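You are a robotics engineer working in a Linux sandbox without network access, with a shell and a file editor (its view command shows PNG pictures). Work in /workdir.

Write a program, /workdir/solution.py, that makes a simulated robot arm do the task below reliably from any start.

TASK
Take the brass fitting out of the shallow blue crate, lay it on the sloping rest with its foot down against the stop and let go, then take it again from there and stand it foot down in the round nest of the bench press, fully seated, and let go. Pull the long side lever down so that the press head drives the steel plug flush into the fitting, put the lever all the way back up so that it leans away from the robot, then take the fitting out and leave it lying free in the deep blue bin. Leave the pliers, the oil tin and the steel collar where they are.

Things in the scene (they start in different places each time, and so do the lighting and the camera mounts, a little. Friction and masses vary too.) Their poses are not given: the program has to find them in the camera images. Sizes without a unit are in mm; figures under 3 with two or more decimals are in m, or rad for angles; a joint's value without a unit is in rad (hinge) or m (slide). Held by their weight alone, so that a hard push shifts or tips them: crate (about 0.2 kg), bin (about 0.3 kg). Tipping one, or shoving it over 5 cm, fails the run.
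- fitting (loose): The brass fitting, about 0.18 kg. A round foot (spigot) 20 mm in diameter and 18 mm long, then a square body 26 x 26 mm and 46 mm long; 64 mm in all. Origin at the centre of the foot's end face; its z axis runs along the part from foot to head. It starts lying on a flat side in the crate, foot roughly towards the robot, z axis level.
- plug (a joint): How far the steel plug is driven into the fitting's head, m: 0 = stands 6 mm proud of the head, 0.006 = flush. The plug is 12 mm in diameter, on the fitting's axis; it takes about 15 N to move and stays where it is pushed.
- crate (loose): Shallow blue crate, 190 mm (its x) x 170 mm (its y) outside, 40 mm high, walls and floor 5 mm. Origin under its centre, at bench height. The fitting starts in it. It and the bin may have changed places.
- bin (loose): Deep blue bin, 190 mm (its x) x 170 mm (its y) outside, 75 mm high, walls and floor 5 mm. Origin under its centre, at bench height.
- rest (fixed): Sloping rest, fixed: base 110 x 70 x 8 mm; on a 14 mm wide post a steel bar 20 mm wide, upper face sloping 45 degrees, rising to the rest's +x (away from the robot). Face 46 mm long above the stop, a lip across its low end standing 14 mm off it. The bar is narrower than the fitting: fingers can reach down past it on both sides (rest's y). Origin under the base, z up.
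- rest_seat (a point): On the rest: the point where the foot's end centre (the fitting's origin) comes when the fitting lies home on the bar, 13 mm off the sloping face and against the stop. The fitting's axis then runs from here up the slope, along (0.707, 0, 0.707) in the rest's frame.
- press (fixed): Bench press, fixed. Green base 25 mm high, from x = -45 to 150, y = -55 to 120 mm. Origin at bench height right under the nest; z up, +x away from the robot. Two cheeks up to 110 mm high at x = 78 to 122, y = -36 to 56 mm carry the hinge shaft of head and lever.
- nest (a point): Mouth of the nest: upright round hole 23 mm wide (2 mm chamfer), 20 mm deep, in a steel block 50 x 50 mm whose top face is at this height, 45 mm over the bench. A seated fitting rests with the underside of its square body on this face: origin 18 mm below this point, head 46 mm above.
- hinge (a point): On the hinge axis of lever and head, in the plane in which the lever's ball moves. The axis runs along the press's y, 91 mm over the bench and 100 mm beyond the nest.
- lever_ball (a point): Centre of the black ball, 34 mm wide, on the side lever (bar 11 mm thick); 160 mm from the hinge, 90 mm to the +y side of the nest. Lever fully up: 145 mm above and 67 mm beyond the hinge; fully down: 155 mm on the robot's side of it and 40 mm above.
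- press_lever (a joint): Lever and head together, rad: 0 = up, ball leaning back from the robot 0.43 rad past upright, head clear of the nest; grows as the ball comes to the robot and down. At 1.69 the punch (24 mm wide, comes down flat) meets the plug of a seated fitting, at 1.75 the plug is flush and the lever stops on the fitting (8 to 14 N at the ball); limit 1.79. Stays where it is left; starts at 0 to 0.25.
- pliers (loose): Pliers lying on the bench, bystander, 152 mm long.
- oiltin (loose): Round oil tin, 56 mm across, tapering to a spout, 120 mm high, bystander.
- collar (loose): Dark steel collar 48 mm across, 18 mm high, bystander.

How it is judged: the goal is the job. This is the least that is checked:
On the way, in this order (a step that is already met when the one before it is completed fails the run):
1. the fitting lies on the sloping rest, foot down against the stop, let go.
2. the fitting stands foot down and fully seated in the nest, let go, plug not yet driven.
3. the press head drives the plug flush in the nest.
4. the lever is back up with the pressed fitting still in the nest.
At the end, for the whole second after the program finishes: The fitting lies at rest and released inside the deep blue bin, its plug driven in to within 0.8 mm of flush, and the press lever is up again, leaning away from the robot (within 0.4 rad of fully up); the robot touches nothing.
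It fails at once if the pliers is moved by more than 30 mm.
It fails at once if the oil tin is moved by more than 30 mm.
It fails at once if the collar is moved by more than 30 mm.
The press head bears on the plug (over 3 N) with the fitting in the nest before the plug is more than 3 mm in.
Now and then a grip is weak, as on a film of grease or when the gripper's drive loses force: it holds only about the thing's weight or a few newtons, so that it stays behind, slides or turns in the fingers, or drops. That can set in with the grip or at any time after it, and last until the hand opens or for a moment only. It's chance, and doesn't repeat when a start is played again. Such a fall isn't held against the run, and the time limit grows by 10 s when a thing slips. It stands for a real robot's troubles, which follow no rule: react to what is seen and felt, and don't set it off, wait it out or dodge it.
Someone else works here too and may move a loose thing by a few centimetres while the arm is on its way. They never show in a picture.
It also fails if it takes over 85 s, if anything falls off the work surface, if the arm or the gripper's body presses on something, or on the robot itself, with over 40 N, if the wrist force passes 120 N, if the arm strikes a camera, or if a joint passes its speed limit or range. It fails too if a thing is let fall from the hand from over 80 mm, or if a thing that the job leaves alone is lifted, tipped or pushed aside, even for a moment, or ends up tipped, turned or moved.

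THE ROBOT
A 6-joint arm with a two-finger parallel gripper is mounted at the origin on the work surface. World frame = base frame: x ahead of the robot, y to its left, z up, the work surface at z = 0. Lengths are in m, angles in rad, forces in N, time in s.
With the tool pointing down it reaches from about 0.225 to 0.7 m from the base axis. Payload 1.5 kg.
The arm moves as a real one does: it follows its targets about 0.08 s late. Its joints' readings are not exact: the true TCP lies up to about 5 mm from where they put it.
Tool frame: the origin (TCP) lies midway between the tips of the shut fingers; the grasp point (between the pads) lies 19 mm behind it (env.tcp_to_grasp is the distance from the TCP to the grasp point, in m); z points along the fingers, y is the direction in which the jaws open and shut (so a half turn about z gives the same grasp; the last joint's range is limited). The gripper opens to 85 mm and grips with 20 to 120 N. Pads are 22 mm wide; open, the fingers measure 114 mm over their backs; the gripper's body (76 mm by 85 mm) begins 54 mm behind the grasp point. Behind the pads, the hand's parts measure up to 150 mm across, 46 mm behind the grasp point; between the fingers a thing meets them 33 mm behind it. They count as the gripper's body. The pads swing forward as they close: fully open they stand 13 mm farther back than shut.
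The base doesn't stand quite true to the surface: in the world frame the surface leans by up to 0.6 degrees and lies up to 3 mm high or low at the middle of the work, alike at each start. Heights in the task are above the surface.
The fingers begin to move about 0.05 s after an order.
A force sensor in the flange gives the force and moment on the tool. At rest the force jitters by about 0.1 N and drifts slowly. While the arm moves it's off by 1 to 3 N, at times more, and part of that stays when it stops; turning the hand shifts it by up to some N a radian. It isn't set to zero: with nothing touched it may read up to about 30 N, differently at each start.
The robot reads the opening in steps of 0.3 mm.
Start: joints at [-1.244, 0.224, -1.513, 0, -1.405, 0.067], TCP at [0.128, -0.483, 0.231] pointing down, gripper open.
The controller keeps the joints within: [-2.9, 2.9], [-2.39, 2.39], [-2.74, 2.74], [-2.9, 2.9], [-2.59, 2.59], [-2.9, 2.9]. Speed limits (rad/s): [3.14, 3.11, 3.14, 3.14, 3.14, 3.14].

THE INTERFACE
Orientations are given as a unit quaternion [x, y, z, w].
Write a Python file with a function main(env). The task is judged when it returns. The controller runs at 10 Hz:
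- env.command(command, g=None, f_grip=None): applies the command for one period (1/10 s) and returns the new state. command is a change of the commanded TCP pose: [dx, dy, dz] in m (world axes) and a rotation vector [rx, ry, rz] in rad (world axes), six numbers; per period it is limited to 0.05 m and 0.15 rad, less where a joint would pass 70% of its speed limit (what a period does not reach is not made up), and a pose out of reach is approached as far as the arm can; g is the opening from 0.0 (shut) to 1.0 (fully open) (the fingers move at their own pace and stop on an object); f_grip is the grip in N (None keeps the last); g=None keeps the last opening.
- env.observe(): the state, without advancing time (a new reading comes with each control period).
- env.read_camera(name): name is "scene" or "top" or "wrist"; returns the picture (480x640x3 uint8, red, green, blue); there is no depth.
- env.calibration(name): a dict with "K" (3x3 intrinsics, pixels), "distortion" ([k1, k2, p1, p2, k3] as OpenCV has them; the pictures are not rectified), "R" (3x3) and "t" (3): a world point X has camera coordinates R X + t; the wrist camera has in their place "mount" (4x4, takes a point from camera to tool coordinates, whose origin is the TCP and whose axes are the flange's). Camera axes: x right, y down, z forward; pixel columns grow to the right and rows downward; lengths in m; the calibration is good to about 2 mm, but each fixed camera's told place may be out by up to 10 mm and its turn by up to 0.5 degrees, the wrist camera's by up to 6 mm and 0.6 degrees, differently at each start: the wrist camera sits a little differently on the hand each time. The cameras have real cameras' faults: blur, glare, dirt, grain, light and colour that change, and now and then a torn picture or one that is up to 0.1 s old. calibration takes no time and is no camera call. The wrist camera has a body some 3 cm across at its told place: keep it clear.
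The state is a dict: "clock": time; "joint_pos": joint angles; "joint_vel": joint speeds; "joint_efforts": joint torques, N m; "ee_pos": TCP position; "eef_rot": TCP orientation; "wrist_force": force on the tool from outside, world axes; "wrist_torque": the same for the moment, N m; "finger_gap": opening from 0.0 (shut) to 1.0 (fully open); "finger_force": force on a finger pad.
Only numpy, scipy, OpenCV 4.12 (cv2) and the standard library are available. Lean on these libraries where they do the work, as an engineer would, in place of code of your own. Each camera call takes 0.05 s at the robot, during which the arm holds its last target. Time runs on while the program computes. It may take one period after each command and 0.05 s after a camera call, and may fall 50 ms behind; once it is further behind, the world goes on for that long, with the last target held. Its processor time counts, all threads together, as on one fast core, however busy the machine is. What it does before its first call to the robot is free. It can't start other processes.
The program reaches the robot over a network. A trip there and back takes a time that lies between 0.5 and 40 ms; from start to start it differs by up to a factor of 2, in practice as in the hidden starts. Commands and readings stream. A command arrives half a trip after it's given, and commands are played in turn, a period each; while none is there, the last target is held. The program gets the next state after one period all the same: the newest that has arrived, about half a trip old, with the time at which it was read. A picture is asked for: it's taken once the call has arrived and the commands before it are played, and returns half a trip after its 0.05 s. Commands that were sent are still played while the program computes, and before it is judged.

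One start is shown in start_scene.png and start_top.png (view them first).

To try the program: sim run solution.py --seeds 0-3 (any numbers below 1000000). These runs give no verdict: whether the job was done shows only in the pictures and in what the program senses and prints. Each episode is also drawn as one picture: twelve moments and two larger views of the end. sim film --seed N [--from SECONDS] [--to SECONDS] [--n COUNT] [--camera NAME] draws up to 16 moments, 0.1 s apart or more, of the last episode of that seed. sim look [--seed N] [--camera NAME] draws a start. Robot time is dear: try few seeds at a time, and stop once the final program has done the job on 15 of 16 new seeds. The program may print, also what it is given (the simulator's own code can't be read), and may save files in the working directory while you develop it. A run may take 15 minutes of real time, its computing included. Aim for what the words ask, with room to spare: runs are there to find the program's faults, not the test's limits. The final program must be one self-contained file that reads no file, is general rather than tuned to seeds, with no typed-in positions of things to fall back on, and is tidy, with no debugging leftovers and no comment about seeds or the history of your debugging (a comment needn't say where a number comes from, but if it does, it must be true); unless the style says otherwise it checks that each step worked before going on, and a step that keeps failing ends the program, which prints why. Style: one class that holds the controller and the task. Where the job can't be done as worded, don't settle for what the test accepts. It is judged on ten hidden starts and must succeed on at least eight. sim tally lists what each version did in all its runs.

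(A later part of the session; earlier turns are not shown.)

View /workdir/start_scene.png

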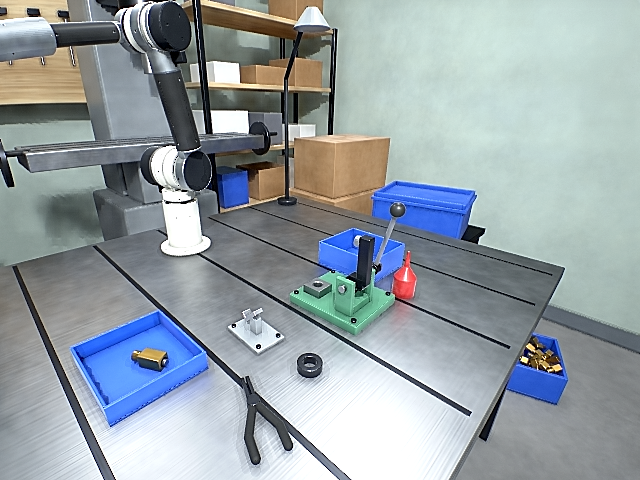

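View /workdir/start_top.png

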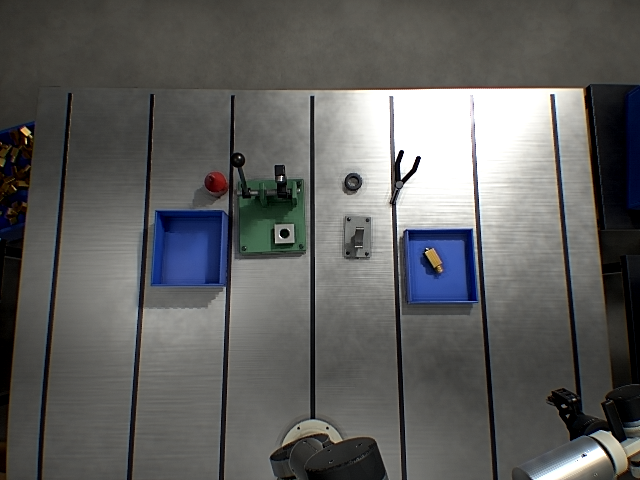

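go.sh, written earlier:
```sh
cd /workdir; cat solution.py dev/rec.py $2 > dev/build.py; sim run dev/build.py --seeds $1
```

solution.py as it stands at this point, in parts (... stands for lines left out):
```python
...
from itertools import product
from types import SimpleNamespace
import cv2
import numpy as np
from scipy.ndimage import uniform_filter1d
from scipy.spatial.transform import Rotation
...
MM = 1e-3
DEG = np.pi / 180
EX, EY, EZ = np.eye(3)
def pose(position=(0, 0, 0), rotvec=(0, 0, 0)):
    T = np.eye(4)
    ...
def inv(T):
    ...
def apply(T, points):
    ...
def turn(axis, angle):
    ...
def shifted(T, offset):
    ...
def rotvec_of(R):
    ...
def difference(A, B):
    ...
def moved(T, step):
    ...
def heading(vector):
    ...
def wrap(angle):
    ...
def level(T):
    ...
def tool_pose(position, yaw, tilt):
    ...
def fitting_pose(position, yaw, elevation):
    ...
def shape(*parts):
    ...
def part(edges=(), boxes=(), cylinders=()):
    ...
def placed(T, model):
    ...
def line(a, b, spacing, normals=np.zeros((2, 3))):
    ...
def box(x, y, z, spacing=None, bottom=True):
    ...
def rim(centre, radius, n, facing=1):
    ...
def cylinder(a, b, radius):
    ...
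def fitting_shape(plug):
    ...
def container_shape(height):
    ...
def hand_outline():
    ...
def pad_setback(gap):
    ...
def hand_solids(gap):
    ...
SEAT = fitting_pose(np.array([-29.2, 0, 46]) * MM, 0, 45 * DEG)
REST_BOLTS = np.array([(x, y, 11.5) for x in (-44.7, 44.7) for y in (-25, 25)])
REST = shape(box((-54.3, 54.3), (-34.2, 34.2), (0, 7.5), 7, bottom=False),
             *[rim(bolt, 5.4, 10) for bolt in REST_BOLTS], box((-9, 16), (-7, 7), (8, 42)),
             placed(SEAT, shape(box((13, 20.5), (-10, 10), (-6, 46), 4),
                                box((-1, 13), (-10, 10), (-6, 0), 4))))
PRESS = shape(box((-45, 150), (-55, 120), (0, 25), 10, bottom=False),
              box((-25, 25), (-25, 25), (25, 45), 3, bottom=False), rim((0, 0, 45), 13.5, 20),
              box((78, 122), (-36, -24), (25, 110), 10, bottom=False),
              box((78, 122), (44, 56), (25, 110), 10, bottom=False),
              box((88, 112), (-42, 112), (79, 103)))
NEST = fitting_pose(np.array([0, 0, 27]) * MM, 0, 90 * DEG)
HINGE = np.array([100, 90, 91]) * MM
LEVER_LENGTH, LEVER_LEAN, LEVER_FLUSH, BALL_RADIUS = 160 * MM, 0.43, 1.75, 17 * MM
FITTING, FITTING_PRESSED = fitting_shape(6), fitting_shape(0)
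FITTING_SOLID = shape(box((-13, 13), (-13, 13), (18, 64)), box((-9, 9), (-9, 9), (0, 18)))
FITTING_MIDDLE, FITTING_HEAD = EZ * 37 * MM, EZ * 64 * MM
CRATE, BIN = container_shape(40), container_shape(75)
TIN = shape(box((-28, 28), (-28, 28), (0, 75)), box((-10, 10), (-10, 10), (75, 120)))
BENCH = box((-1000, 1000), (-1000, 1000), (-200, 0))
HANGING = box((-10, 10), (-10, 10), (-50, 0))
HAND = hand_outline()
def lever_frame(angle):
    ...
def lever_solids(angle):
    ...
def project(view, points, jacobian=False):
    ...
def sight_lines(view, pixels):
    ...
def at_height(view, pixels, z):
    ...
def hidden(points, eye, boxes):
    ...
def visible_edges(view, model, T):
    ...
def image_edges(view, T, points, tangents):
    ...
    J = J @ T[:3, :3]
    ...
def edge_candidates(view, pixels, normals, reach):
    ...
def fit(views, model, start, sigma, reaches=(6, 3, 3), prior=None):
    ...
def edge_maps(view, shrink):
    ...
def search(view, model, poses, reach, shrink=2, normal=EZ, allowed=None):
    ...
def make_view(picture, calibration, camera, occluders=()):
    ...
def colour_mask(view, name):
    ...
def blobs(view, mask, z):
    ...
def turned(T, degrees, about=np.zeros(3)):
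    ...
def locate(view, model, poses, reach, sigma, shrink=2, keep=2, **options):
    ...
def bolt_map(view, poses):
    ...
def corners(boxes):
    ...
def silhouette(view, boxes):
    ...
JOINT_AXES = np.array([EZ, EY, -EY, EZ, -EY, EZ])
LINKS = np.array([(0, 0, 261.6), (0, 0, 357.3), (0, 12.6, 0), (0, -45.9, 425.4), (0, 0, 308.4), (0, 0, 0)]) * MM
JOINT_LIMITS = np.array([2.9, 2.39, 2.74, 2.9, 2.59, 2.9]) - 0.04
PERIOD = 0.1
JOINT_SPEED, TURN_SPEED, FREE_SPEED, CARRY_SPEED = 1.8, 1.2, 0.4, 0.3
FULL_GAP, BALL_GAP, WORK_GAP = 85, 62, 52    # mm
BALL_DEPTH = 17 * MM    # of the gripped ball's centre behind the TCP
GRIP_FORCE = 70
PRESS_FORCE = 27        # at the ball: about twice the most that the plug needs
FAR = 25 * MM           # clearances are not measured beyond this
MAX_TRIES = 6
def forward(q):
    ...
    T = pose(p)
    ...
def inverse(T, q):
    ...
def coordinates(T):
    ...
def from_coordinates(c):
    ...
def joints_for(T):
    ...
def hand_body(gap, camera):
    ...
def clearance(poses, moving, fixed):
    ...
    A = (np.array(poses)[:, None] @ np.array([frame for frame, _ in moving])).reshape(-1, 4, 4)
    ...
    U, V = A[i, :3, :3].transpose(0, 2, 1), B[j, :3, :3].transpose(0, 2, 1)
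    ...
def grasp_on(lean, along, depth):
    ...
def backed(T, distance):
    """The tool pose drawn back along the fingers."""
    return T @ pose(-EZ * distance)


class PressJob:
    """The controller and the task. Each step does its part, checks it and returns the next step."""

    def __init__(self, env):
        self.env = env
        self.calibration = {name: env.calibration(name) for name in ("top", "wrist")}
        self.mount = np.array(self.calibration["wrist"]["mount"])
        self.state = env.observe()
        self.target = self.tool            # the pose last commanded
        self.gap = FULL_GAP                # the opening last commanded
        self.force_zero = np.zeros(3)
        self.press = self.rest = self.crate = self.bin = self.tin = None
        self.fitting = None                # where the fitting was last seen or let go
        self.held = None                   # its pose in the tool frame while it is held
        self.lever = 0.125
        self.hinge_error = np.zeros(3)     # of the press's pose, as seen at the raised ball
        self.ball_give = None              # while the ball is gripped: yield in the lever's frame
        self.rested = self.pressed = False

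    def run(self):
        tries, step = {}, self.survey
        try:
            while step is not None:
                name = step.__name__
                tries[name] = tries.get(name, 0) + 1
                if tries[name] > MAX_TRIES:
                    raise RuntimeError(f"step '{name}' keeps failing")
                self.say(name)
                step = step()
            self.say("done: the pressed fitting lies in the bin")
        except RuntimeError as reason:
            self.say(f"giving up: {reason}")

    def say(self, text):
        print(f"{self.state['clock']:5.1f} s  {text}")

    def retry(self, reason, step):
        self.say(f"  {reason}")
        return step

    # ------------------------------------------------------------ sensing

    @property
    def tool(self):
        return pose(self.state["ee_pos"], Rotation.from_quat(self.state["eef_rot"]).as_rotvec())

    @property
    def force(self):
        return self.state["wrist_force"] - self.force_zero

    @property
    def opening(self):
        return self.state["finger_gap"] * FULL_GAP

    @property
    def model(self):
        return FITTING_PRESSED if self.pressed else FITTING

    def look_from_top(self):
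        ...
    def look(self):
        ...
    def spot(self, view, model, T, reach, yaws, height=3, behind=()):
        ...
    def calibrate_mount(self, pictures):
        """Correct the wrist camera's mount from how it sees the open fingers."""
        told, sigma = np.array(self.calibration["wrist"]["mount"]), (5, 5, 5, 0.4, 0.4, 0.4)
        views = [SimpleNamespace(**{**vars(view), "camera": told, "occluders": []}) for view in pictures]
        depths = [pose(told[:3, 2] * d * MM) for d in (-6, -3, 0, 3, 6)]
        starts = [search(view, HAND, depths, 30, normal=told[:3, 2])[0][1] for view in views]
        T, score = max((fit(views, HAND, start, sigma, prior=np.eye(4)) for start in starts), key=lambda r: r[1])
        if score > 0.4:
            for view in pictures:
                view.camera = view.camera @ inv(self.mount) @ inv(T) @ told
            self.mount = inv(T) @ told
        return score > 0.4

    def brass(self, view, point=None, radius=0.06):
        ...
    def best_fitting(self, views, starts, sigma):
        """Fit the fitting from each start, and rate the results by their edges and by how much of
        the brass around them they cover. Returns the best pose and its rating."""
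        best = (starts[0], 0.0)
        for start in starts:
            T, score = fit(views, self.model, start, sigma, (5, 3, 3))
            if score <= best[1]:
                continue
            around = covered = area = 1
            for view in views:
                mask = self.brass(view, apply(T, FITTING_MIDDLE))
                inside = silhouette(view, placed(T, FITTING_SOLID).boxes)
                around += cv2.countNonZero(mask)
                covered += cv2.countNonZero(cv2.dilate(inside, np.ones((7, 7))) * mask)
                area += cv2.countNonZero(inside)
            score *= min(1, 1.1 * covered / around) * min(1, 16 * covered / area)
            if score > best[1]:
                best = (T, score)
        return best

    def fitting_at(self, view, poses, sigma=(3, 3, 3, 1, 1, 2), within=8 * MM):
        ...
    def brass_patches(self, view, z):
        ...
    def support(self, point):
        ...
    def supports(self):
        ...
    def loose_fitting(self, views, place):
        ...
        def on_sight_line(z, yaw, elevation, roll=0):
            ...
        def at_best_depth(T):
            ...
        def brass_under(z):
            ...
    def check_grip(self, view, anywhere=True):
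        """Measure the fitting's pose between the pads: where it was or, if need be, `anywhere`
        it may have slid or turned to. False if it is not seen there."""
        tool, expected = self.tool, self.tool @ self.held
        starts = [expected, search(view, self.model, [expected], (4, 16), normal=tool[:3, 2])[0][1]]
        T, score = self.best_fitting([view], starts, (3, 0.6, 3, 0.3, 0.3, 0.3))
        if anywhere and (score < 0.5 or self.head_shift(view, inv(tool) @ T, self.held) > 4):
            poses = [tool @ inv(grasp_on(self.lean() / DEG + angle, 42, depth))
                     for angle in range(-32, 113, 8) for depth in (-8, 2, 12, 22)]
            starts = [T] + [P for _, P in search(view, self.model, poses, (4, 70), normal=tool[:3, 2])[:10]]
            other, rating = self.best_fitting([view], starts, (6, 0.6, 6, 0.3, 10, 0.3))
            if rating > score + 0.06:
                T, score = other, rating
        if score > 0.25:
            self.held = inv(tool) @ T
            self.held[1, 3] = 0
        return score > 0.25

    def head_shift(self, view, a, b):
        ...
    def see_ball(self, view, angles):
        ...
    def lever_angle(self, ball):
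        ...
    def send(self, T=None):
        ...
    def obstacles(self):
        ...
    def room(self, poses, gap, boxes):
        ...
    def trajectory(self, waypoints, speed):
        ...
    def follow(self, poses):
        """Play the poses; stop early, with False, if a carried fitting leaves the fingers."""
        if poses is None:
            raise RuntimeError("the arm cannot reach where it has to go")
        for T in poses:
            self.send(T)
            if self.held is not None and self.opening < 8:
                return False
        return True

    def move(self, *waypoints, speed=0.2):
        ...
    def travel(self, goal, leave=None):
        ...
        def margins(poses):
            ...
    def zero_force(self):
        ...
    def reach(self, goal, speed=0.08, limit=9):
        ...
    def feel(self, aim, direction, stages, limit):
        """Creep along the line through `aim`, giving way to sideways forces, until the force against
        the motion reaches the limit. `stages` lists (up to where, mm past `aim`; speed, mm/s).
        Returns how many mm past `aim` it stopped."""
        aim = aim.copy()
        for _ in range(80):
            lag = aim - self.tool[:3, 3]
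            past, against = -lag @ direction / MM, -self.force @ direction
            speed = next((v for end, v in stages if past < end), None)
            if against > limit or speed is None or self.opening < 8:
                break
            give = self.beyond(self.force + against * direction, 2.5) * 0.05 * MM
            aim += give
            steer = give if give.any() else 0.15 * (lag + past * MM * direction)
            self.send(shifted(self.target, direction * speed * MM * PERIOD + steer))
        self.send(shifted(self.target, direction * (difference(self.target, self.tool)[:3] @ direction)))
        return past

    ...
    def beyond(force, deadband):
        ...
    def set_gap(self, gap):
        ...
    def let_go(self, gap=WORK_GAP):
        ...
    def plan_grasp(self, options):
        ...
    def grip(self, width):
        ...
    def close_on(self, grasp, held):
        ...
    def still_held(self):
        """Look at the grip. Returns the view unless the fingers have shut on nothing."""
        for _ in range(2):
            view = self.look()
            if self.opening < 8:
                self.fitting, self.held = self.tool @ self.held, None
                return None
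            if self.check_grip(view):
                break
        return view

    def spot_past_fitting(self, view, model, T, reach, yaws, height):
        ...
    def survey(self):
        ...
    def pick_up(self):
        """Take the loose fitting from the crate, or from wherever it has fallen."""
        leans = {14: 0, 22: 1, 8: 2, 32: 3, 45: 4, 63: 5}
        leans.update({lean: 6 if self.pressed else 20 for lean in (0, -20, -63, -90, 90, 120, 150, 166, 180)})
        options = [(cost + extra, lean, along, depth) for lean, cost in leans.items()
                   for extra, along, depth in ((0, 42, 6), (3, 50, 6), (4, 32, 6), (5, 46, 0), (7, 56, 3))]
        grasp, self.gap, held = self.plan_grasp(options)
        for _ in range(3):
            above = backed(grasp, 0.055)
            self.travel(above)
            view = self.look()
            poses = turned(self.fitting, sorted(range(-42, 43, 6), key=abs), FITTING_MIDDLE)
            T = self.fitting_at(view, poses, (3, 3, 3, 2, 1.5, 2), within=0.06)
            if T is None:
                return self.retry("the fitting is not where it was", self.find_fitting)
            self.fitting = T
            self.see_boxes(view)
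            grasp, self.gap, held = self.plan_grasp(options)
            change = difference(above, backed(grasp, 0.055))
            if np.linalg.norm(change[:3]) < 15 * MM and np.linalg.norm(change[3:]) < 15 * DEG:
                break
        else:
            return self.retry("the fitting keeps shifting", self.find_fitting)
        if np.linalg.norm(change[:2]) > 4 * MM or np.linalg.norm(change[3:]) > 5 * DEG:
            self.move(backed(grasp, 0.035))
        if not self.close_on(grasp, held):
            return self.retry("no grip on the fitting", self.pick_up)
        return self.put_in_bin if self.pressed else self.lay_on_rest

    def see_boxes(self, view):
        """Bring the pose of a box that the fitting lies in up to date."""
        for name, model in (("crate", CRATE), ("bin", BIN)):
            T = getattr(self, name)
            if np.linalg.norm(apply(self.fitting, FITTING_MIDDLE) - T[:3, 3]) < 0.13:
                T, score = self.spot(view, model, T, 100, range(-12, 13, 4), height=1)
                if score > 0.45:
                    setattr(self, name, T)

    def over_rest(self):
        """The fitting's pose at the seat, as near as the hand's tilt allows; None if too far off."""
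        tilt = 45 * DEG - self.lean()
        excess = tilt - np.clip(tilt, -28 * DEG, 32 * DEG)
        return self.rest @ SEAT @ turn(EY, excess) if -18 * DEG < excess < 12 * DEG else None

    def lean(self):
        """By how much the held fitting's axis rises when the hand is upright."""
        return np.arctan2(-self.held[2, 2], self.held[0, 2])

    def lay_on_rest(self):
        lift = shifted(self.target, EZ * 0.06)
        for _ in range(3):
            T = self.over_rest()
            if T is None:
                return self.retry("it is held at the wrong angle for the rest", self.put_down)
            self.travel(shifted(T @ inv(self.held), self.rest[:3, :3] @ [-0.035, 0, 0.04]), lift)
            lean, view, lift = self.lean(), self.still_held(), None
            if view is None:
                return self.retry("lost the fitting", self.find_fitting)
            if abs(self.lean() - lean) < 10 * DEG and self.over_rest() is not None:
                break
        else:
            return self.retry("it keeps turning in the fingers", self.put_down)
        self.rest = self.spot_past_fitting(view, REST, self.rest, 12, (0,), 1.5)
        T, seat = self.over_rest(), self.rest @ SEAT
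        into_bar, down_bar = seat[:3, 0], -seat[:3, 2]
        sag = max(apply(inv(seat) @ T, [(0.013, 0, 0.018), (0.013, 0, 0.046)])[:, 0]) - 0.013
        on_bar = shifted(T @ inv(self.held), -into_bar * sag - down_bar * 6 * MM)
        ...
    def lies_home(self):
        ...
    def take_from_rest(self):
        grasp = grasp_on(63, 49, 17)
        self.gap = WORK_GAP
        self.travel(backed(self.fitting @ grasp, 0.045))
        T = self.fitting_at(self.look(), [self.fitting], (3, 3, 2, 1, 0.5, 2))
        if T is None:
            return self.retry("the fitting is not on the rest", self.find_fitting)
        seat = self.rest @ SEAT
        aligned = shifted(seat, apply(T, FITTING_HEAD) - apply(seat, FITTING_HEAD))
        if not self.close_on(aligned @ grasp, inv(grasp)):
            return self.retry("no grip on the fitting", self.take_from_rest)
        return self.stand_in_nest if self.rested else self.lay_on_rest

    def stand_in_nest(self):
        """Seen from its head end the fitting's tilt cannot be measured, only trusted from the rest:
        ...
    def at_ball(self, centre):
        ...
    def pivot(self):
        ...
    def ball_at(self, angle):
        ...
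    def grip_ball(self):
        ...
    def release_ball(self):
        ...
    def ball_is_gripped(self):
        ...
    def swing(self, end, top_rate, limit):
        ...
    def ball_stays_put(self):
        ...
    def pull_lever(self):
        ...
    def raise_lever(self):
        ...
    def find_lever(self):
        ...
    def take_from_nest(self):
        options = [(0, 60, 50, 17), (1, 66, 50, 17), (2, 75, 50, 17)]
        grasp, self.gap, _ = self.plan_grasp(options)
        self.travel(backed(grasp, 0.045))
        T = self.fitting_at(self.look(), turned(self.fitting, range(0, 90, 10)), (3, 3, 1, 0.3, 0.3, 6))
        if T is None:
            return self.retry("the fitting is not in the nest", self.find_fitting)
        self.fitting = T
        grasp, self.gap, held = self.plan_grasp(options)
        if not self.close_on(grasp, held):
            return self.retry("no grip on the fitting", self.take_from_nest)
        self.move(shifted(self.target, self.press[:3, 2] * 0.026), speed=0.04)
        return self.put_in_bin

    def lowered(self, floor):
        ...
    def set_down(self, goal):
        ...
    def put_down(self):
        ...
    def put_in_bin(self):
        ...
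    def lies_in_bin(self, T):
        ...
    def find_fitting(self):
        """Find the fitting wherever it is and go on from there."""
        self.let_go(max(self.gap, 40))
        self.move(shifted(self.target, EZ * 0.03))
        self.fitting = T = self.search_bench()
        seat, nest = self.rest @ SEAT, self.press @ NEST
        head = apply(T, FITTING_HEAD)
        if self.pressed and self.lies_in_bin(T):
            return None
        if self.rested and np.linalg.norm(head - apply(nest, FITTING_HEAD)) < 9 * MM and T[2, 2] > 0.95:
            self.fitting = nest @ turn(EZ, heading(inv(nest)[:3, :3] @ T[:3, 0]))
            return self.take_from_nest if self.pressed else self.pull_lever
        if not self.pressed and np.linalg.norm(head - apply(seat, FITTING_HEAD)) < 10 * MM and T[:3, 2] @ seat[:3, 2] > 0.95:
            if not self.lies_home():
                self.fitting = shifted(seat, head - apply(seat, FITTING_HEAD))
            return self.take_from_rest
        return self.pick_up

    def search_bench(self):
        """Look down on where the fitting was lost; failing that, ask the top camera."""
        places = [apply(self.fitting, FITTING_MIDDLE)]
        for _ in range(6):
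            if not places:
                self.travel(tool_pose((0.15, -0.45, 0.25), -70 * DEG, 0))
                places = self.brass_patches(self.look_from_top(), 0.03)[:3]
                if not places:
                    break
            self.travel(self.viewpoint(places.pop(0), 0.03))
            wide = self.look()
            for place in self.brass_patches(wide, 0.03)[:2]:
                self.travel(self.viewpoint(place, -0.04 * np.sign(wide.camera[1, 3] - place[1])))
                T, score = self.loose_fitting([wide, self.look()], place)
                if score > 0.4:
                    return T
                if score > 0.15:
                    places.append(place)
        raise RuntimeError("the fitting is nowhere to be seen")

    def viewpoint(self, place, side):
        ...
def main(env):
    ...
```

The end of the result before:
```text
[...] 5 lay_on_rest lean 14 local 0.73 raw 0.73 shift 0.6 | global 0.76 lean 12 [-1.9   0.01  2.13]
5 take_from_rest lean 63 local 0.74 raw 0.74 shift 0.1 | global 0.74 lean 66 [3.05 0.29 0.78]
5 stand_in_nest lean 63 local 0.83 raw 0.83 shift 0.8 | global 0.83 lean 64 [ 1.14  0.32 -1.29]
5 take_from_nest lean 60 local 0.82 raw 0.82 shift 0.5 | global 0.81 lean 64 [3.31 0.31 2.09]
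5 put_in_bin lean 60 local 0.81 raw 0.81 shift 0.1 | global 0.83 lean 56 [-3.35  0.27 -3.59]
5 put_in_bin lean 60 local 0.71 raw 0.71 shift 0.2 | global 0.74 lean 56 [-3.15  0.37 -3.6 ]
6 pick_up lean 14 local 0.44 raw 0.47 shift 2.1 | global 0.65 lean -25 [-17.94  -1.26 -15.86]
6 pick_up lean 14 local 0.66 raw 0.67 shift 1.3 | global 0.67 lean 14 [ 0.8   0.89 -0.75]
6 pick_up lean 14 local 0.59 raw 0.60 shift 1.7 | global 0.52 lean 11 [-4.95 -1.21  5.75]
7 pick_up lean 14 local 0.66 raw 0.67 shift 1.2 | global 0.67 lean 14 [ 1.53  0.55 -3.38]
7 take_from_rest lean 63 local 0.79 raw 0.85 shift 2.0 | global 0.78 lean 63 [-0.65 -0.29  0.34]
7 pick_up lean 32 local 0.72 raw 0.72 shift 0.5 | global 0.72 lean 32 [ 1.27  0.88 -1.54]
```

```bash
cd /workdir; python3 - <<'E'
exec(open('dev/ed.py').read())
sub("for angle in range(-32, 113, 8)","for angle in range(-16, 113, 8)")
sub("""            score *= min(1, 1.1 * covered""","""            score *= min(1, len(visible_edges(views[0], self.model, T)[0]) / 50)
            score *= min(1, 1.1 * covered""")
rep("        grasp, self.gap, held = self.plan_grasp(options)\n        for _ in range(3):","        if np.linalg.norm(change[:2]) > 4",'''        above = None
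        for _ in range(4):
            plan = self.plan_grasp(options)
            if plan is None:
                return self.retry("no room for the fingers", self.drag_clear)
            grasp, self.gap, held = plan
            if above is not None:
                change = difference(above, backed(grasp, 0.055))
                if np.linalg.norm(change[:3]) < 15 * MM and np.linalg.norm(change[3:]) < 12 * DEG:
                    break
            above = backed(grasp, 0.055)
            self.travel(above)
            view = self.look()
            poses = turned(self.fitting, sorted(range(-42, 43, 6), key=abs), FITTING_MIDDLE)
            T = self.fitting_at(view, poses, (3, 3, 3, 2, 1.5, 2), within=0.06)
            if T is None:
                return self.retry("the fitting is not where it was", self.find_fitting)
            self.fitting = T
            self.see_boxes(view)
        else:
            return self.retry("the fitting keeps shifting", self.find_fitting)
''')
sub("""        if np.linalg.norm(change[:2]) > 4 * MM or np.linalg.norm(change[3:]) > 5 * DEG:
            self.move(backed(grasp, 0.035))""","""        if np.linalg.norm(change[:2]) > 2 * MM or np.linalg.norm(change[3:]) > 3 * DEG:
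            self.move(backed(grasp, 0.05))""")
rep("    def see_boxes","    def over_rest",'''    def see_boxes(self, view):
        """Bring the pose of a box that the fitting lies in or near up to date."""
        for name, model in (("crate", CRATE), ("bin", BIN)):
            T = getattr(self, name)
            if np.linalg.norm(apply(self.fitting, FITTING_MIDDLE) - T[:3, 3]) < 0.18:
                T, score = self.spot(view, model, T, 100, range(-12, 13, 4), height=1)
                if score > 0.55:
                    setattr(self, name, T)

    def drag_clear(self):
        """Put the shut fingertips on a fitting that lies against a wall and draw it away."""
        boxes, top = self.obstacles(), apply(self.fitting, FITTING_MIDDLE) + EZ * 13 * MM
        lifted = shifted(self.fitting, EZ * 4 * MM)
        ways = [np.array([np.cos(a), np.sin(a), 0]) for a in np.arange(12) * 30 * DEG]
        way = max(ways, key=lambda w: sum(clearance([shifted(lifted, w * d + EZ * 0.01)], FITTING_SOLID.boxes,
                                                    [b for b in boxes if b[0][2, 3] + b[1][2] > top[2] - 0.012])
                                          for d in (0.008, 0.02)))
        poses = [tool_pose(top + way * 2 * MM, heading(way * s), -s * tilt * DEG) for tilt in (5, 15, 25) for s in (1, -1)]
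        poses = [T for T in poses if self.room([T, backed(T, 0.025), backed(T, 0.05)], 0, boxes) > 0
                 and joints_for(T) is not None and abs(coordinates(T)[3] - heading(top)) < 2.2]
        if not poses:
            raise RuntimeError("the fitting lies where the hand cannot get at it")
        self.gap = 0
        self.travel(backed(poses[0], 0.05))
        if self.reach(shifted(poses[0], EZ * 8 * MM)):
            self.zero_force()
            self.feel(poses[0][:3, 3], -EZ, [(4, 7)], 3)
            for _ in range(14):
                self.send(shifted(self.target, way * 2 * MM + EZ * np.clip(self.force[2] - 6, -10, 25) * 0.03 * MM))
        self.move(backed(self.target, 0.04))
        return self.find_fitting

''')
sub("if against > limit or speed is None or self.opening < 8:","if against > limit or speed is None or self.dropped:")
sub("            if self.held is not None and self.opening < 8:\n                return False","            if self.dropped:\n                return False")
sub("            if self.opening < 8:\n                self.fitting, self.held","            if self.dropped:\n                self.fitting, self.held")
sub('''    @property
    def model(self):''','''    @property
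    def dropped(self):
        return self.held is not None and self.opening < 8

    @property
    def model(self):''')
rep("        grasp, self.gap, _ = self.plan_grasp(options)\n        self.travel(backed(grasp, 0.045))","        if not self.close_on(grasp, held):\n            return self.retry(\"no grip on the fitting\", self.take_from_nest)",'''        self.gap = WORK_GAP
        self.travel(backed(self.press @ NEST @ grasp_on(*options[0][1:]), 0.045))
        T = self.fitting_at(self.look(), turned(self.press @ NEST, range(0, 90, 10)), (3, 3, 1, 0.3, 0.3, 6))
        if T is None:
            return self.retry("the fitting is not in the nest", self.find_fitting)
        self.fitting = T
        plan = self.plan_grasp(options)
        if plan is None:
            raise RuntimeError("no room to take the fitting out of the nest")
        grasp, self.gap, held = plan
        if np.linalg.norm(difference(self.tool, grasp)[3:]) > 5 * DEG:
            self.move(backed(grasp, 0.04))
''')
sub("""            self.fitting = nest @ turn(EZ, heading(inv(nest)[:3, :3] @ T[:3, 0]))
""","")
sub("""                if score > 0.4:
                    return T
""","""                if score > 0.4:
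                    self.fitting = T
                    self.see_boxes(wide)
                    return T
""")
sub("self.fitting = T = self.search_bench()","T = self.search_bench()")
sub("""        self.let_go(max(self.gap, 40))
        self.move(shifted(self.target, EZ * 0.03))
""","""        self.move(shifted(self.target, EZ * 0.03))
        self.gap = WORK_GAP
""")
save()
E
bash dev/go.sh 10-15
```

```text
seed 10: ran (45.0 s, 0.63 s of it while the program computed)
  peaks (forces smoothed over 0.04 s; joint_speed as a share of its limit): {'wrist_N': 41.28, 'joint_speed': 0.55}
  printed:
      0.0 s  survey
      2.5 s  pick_up
      6.1 s  lay_on_rest
     12.1 s  take_from_rest
     14.9 s  stand_in_nest
     20.7 s  pull_lever
     29.2 s  raise_lever
     34.2 s  take_from_nest
     38.0 s  put_in_bin
     43.6 s  done: the pressed fitting lies in the bin
    log 8
seed 11: ran (46.38 s, 0.62 s of it while the program computed)
  peaks (forces smoothed over 0.04 s; joint_speed as a share of its limit): {'wrist_N': 37.09, 'joint_speed': 0.54}
  printed:
      0.0 s  survey
      2.5 s  pick_up
      6.0 s  lay_on_rest
     12.5 s  take_from_rest
     15.4 s  stand_in_nest
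     21.2 s  pull_lever
     30.0 s  raise_lever
     35.1 s  take_from_nest
     39.0 s  put_in_bin
     45.0 s  done: the pressed fitting lies in the bin
    log 9
seed 12: ran (53.34 s, 1.16 s of it while the program computed)
  peaks (forces smoothed over 0.04 s; joint_speed as a share of its limit): {'wrist_N': 40.75, 'joint_speed': 0.55}
  printed:
      0.0 s  survey
      2.6 s  pick_up
      6.2 s  lay_on_rest
      7.2 s    lost the fitting
      7.2 s  find_fitting
      9.6 s  pick_up
     13.1 s  lay_on_rest
     19.9 s  take_from_rest
     22.7 s  stand_in_nest
     28.3 s  pull_lever
     36.9 s  raise_lever
     41.9 s  take_from_nest
     45.7 s  put_in_bin
     52.0 s  done: the pressed fitting lies in the bin
    log 11
seed 13: ran (46.18 s, 0.81 s of it while the program computed)
  peaks (forces smoothed over 0.04 s; joint_speed as a share of its limit): {'wrist_N': 41.26, 'joint_speed': 0.53}; upsets: ['bin was moved 32 mm at 1.6 s']
  printed:
      0.0 s  survey
      2.5 s  pick_up
      6.2 s  lay_on_rest
     12.9 s  take_from_rest
     15.7 s  stand_in_nest
     21.3 s  pull_lever
     29.5 s  raise_lever
     34.5 s  take_from_nest
     38.5 s  put_in_bin
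     44.8 s  done: the pressed fitting lies in the bin
    log 10
seed 14: ran (64.06 s, 1.18 s of it while the program computed)
  peaks (forces smoothed over 0.04 s; joint_speed as a share of its limit): {'wrist_N': 43.61, 'joint_speed': 0.55}
  printed:
      0.0 s  survey
      2.5 s  pick_up
      6.3 s  lay_on_rest
      7.3 s    lost the fitting
      7.3 s  find_fitting
      9.6 s  pick_up
     12.9 s  lay_on_rest
     19.5 s  take_from_rest
     22.2 s  stand_in_nest
     23.6 s    the fitting has moved in the fingers
     23.6 s  lay_on_rest
     30.6 s  take_from_rest
     33.5 s  stand_in_nest
     39.1 s  pull_lever
     47.5 s  raise_lever
     52.4 s  take_from_nest
     56.2 s  put_in_bin
     62.7 s  done: the pressed fitting lies in the bin
    log 13
seed 15: ran (44.28 s, 0.65 s of it while the program computed)
  peaks (forces smoothed over 0.04 s; joint_speed as a share of its limit): {'wrist_N': 40.0, 'joint_speed': 0.54}
  printed:
      0.0 s  survey
      2.5 s  pick_up
      5.9 s  lay_on_rest
     11.9 s  take_from_rest
     14.6 s  stand_in_nest
     20.4 s  pull_lever
     28.8 s  raise_lever
     33.7 s  take_from_nest
     37.6 s  put_in_bin
     42.9 s  done: the pressed fitting lies in the bin
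    log 12
seed 10 drawn, picture: /workdir/pics/film_17_10.png
seed 11 drawn, picture: /workdir/pics/film_17_11.png
seed 12 drawn, picture: /workdir/pics/film_17_12.png
seed 13 drawn, picture: /workdir/pics/film_17_13.png
seed 14 drawn, picture: /workdir/pics/film_17_14.png
seed 15 drawn, picture: /workdir/pics/film_17_15.png
6 run
```

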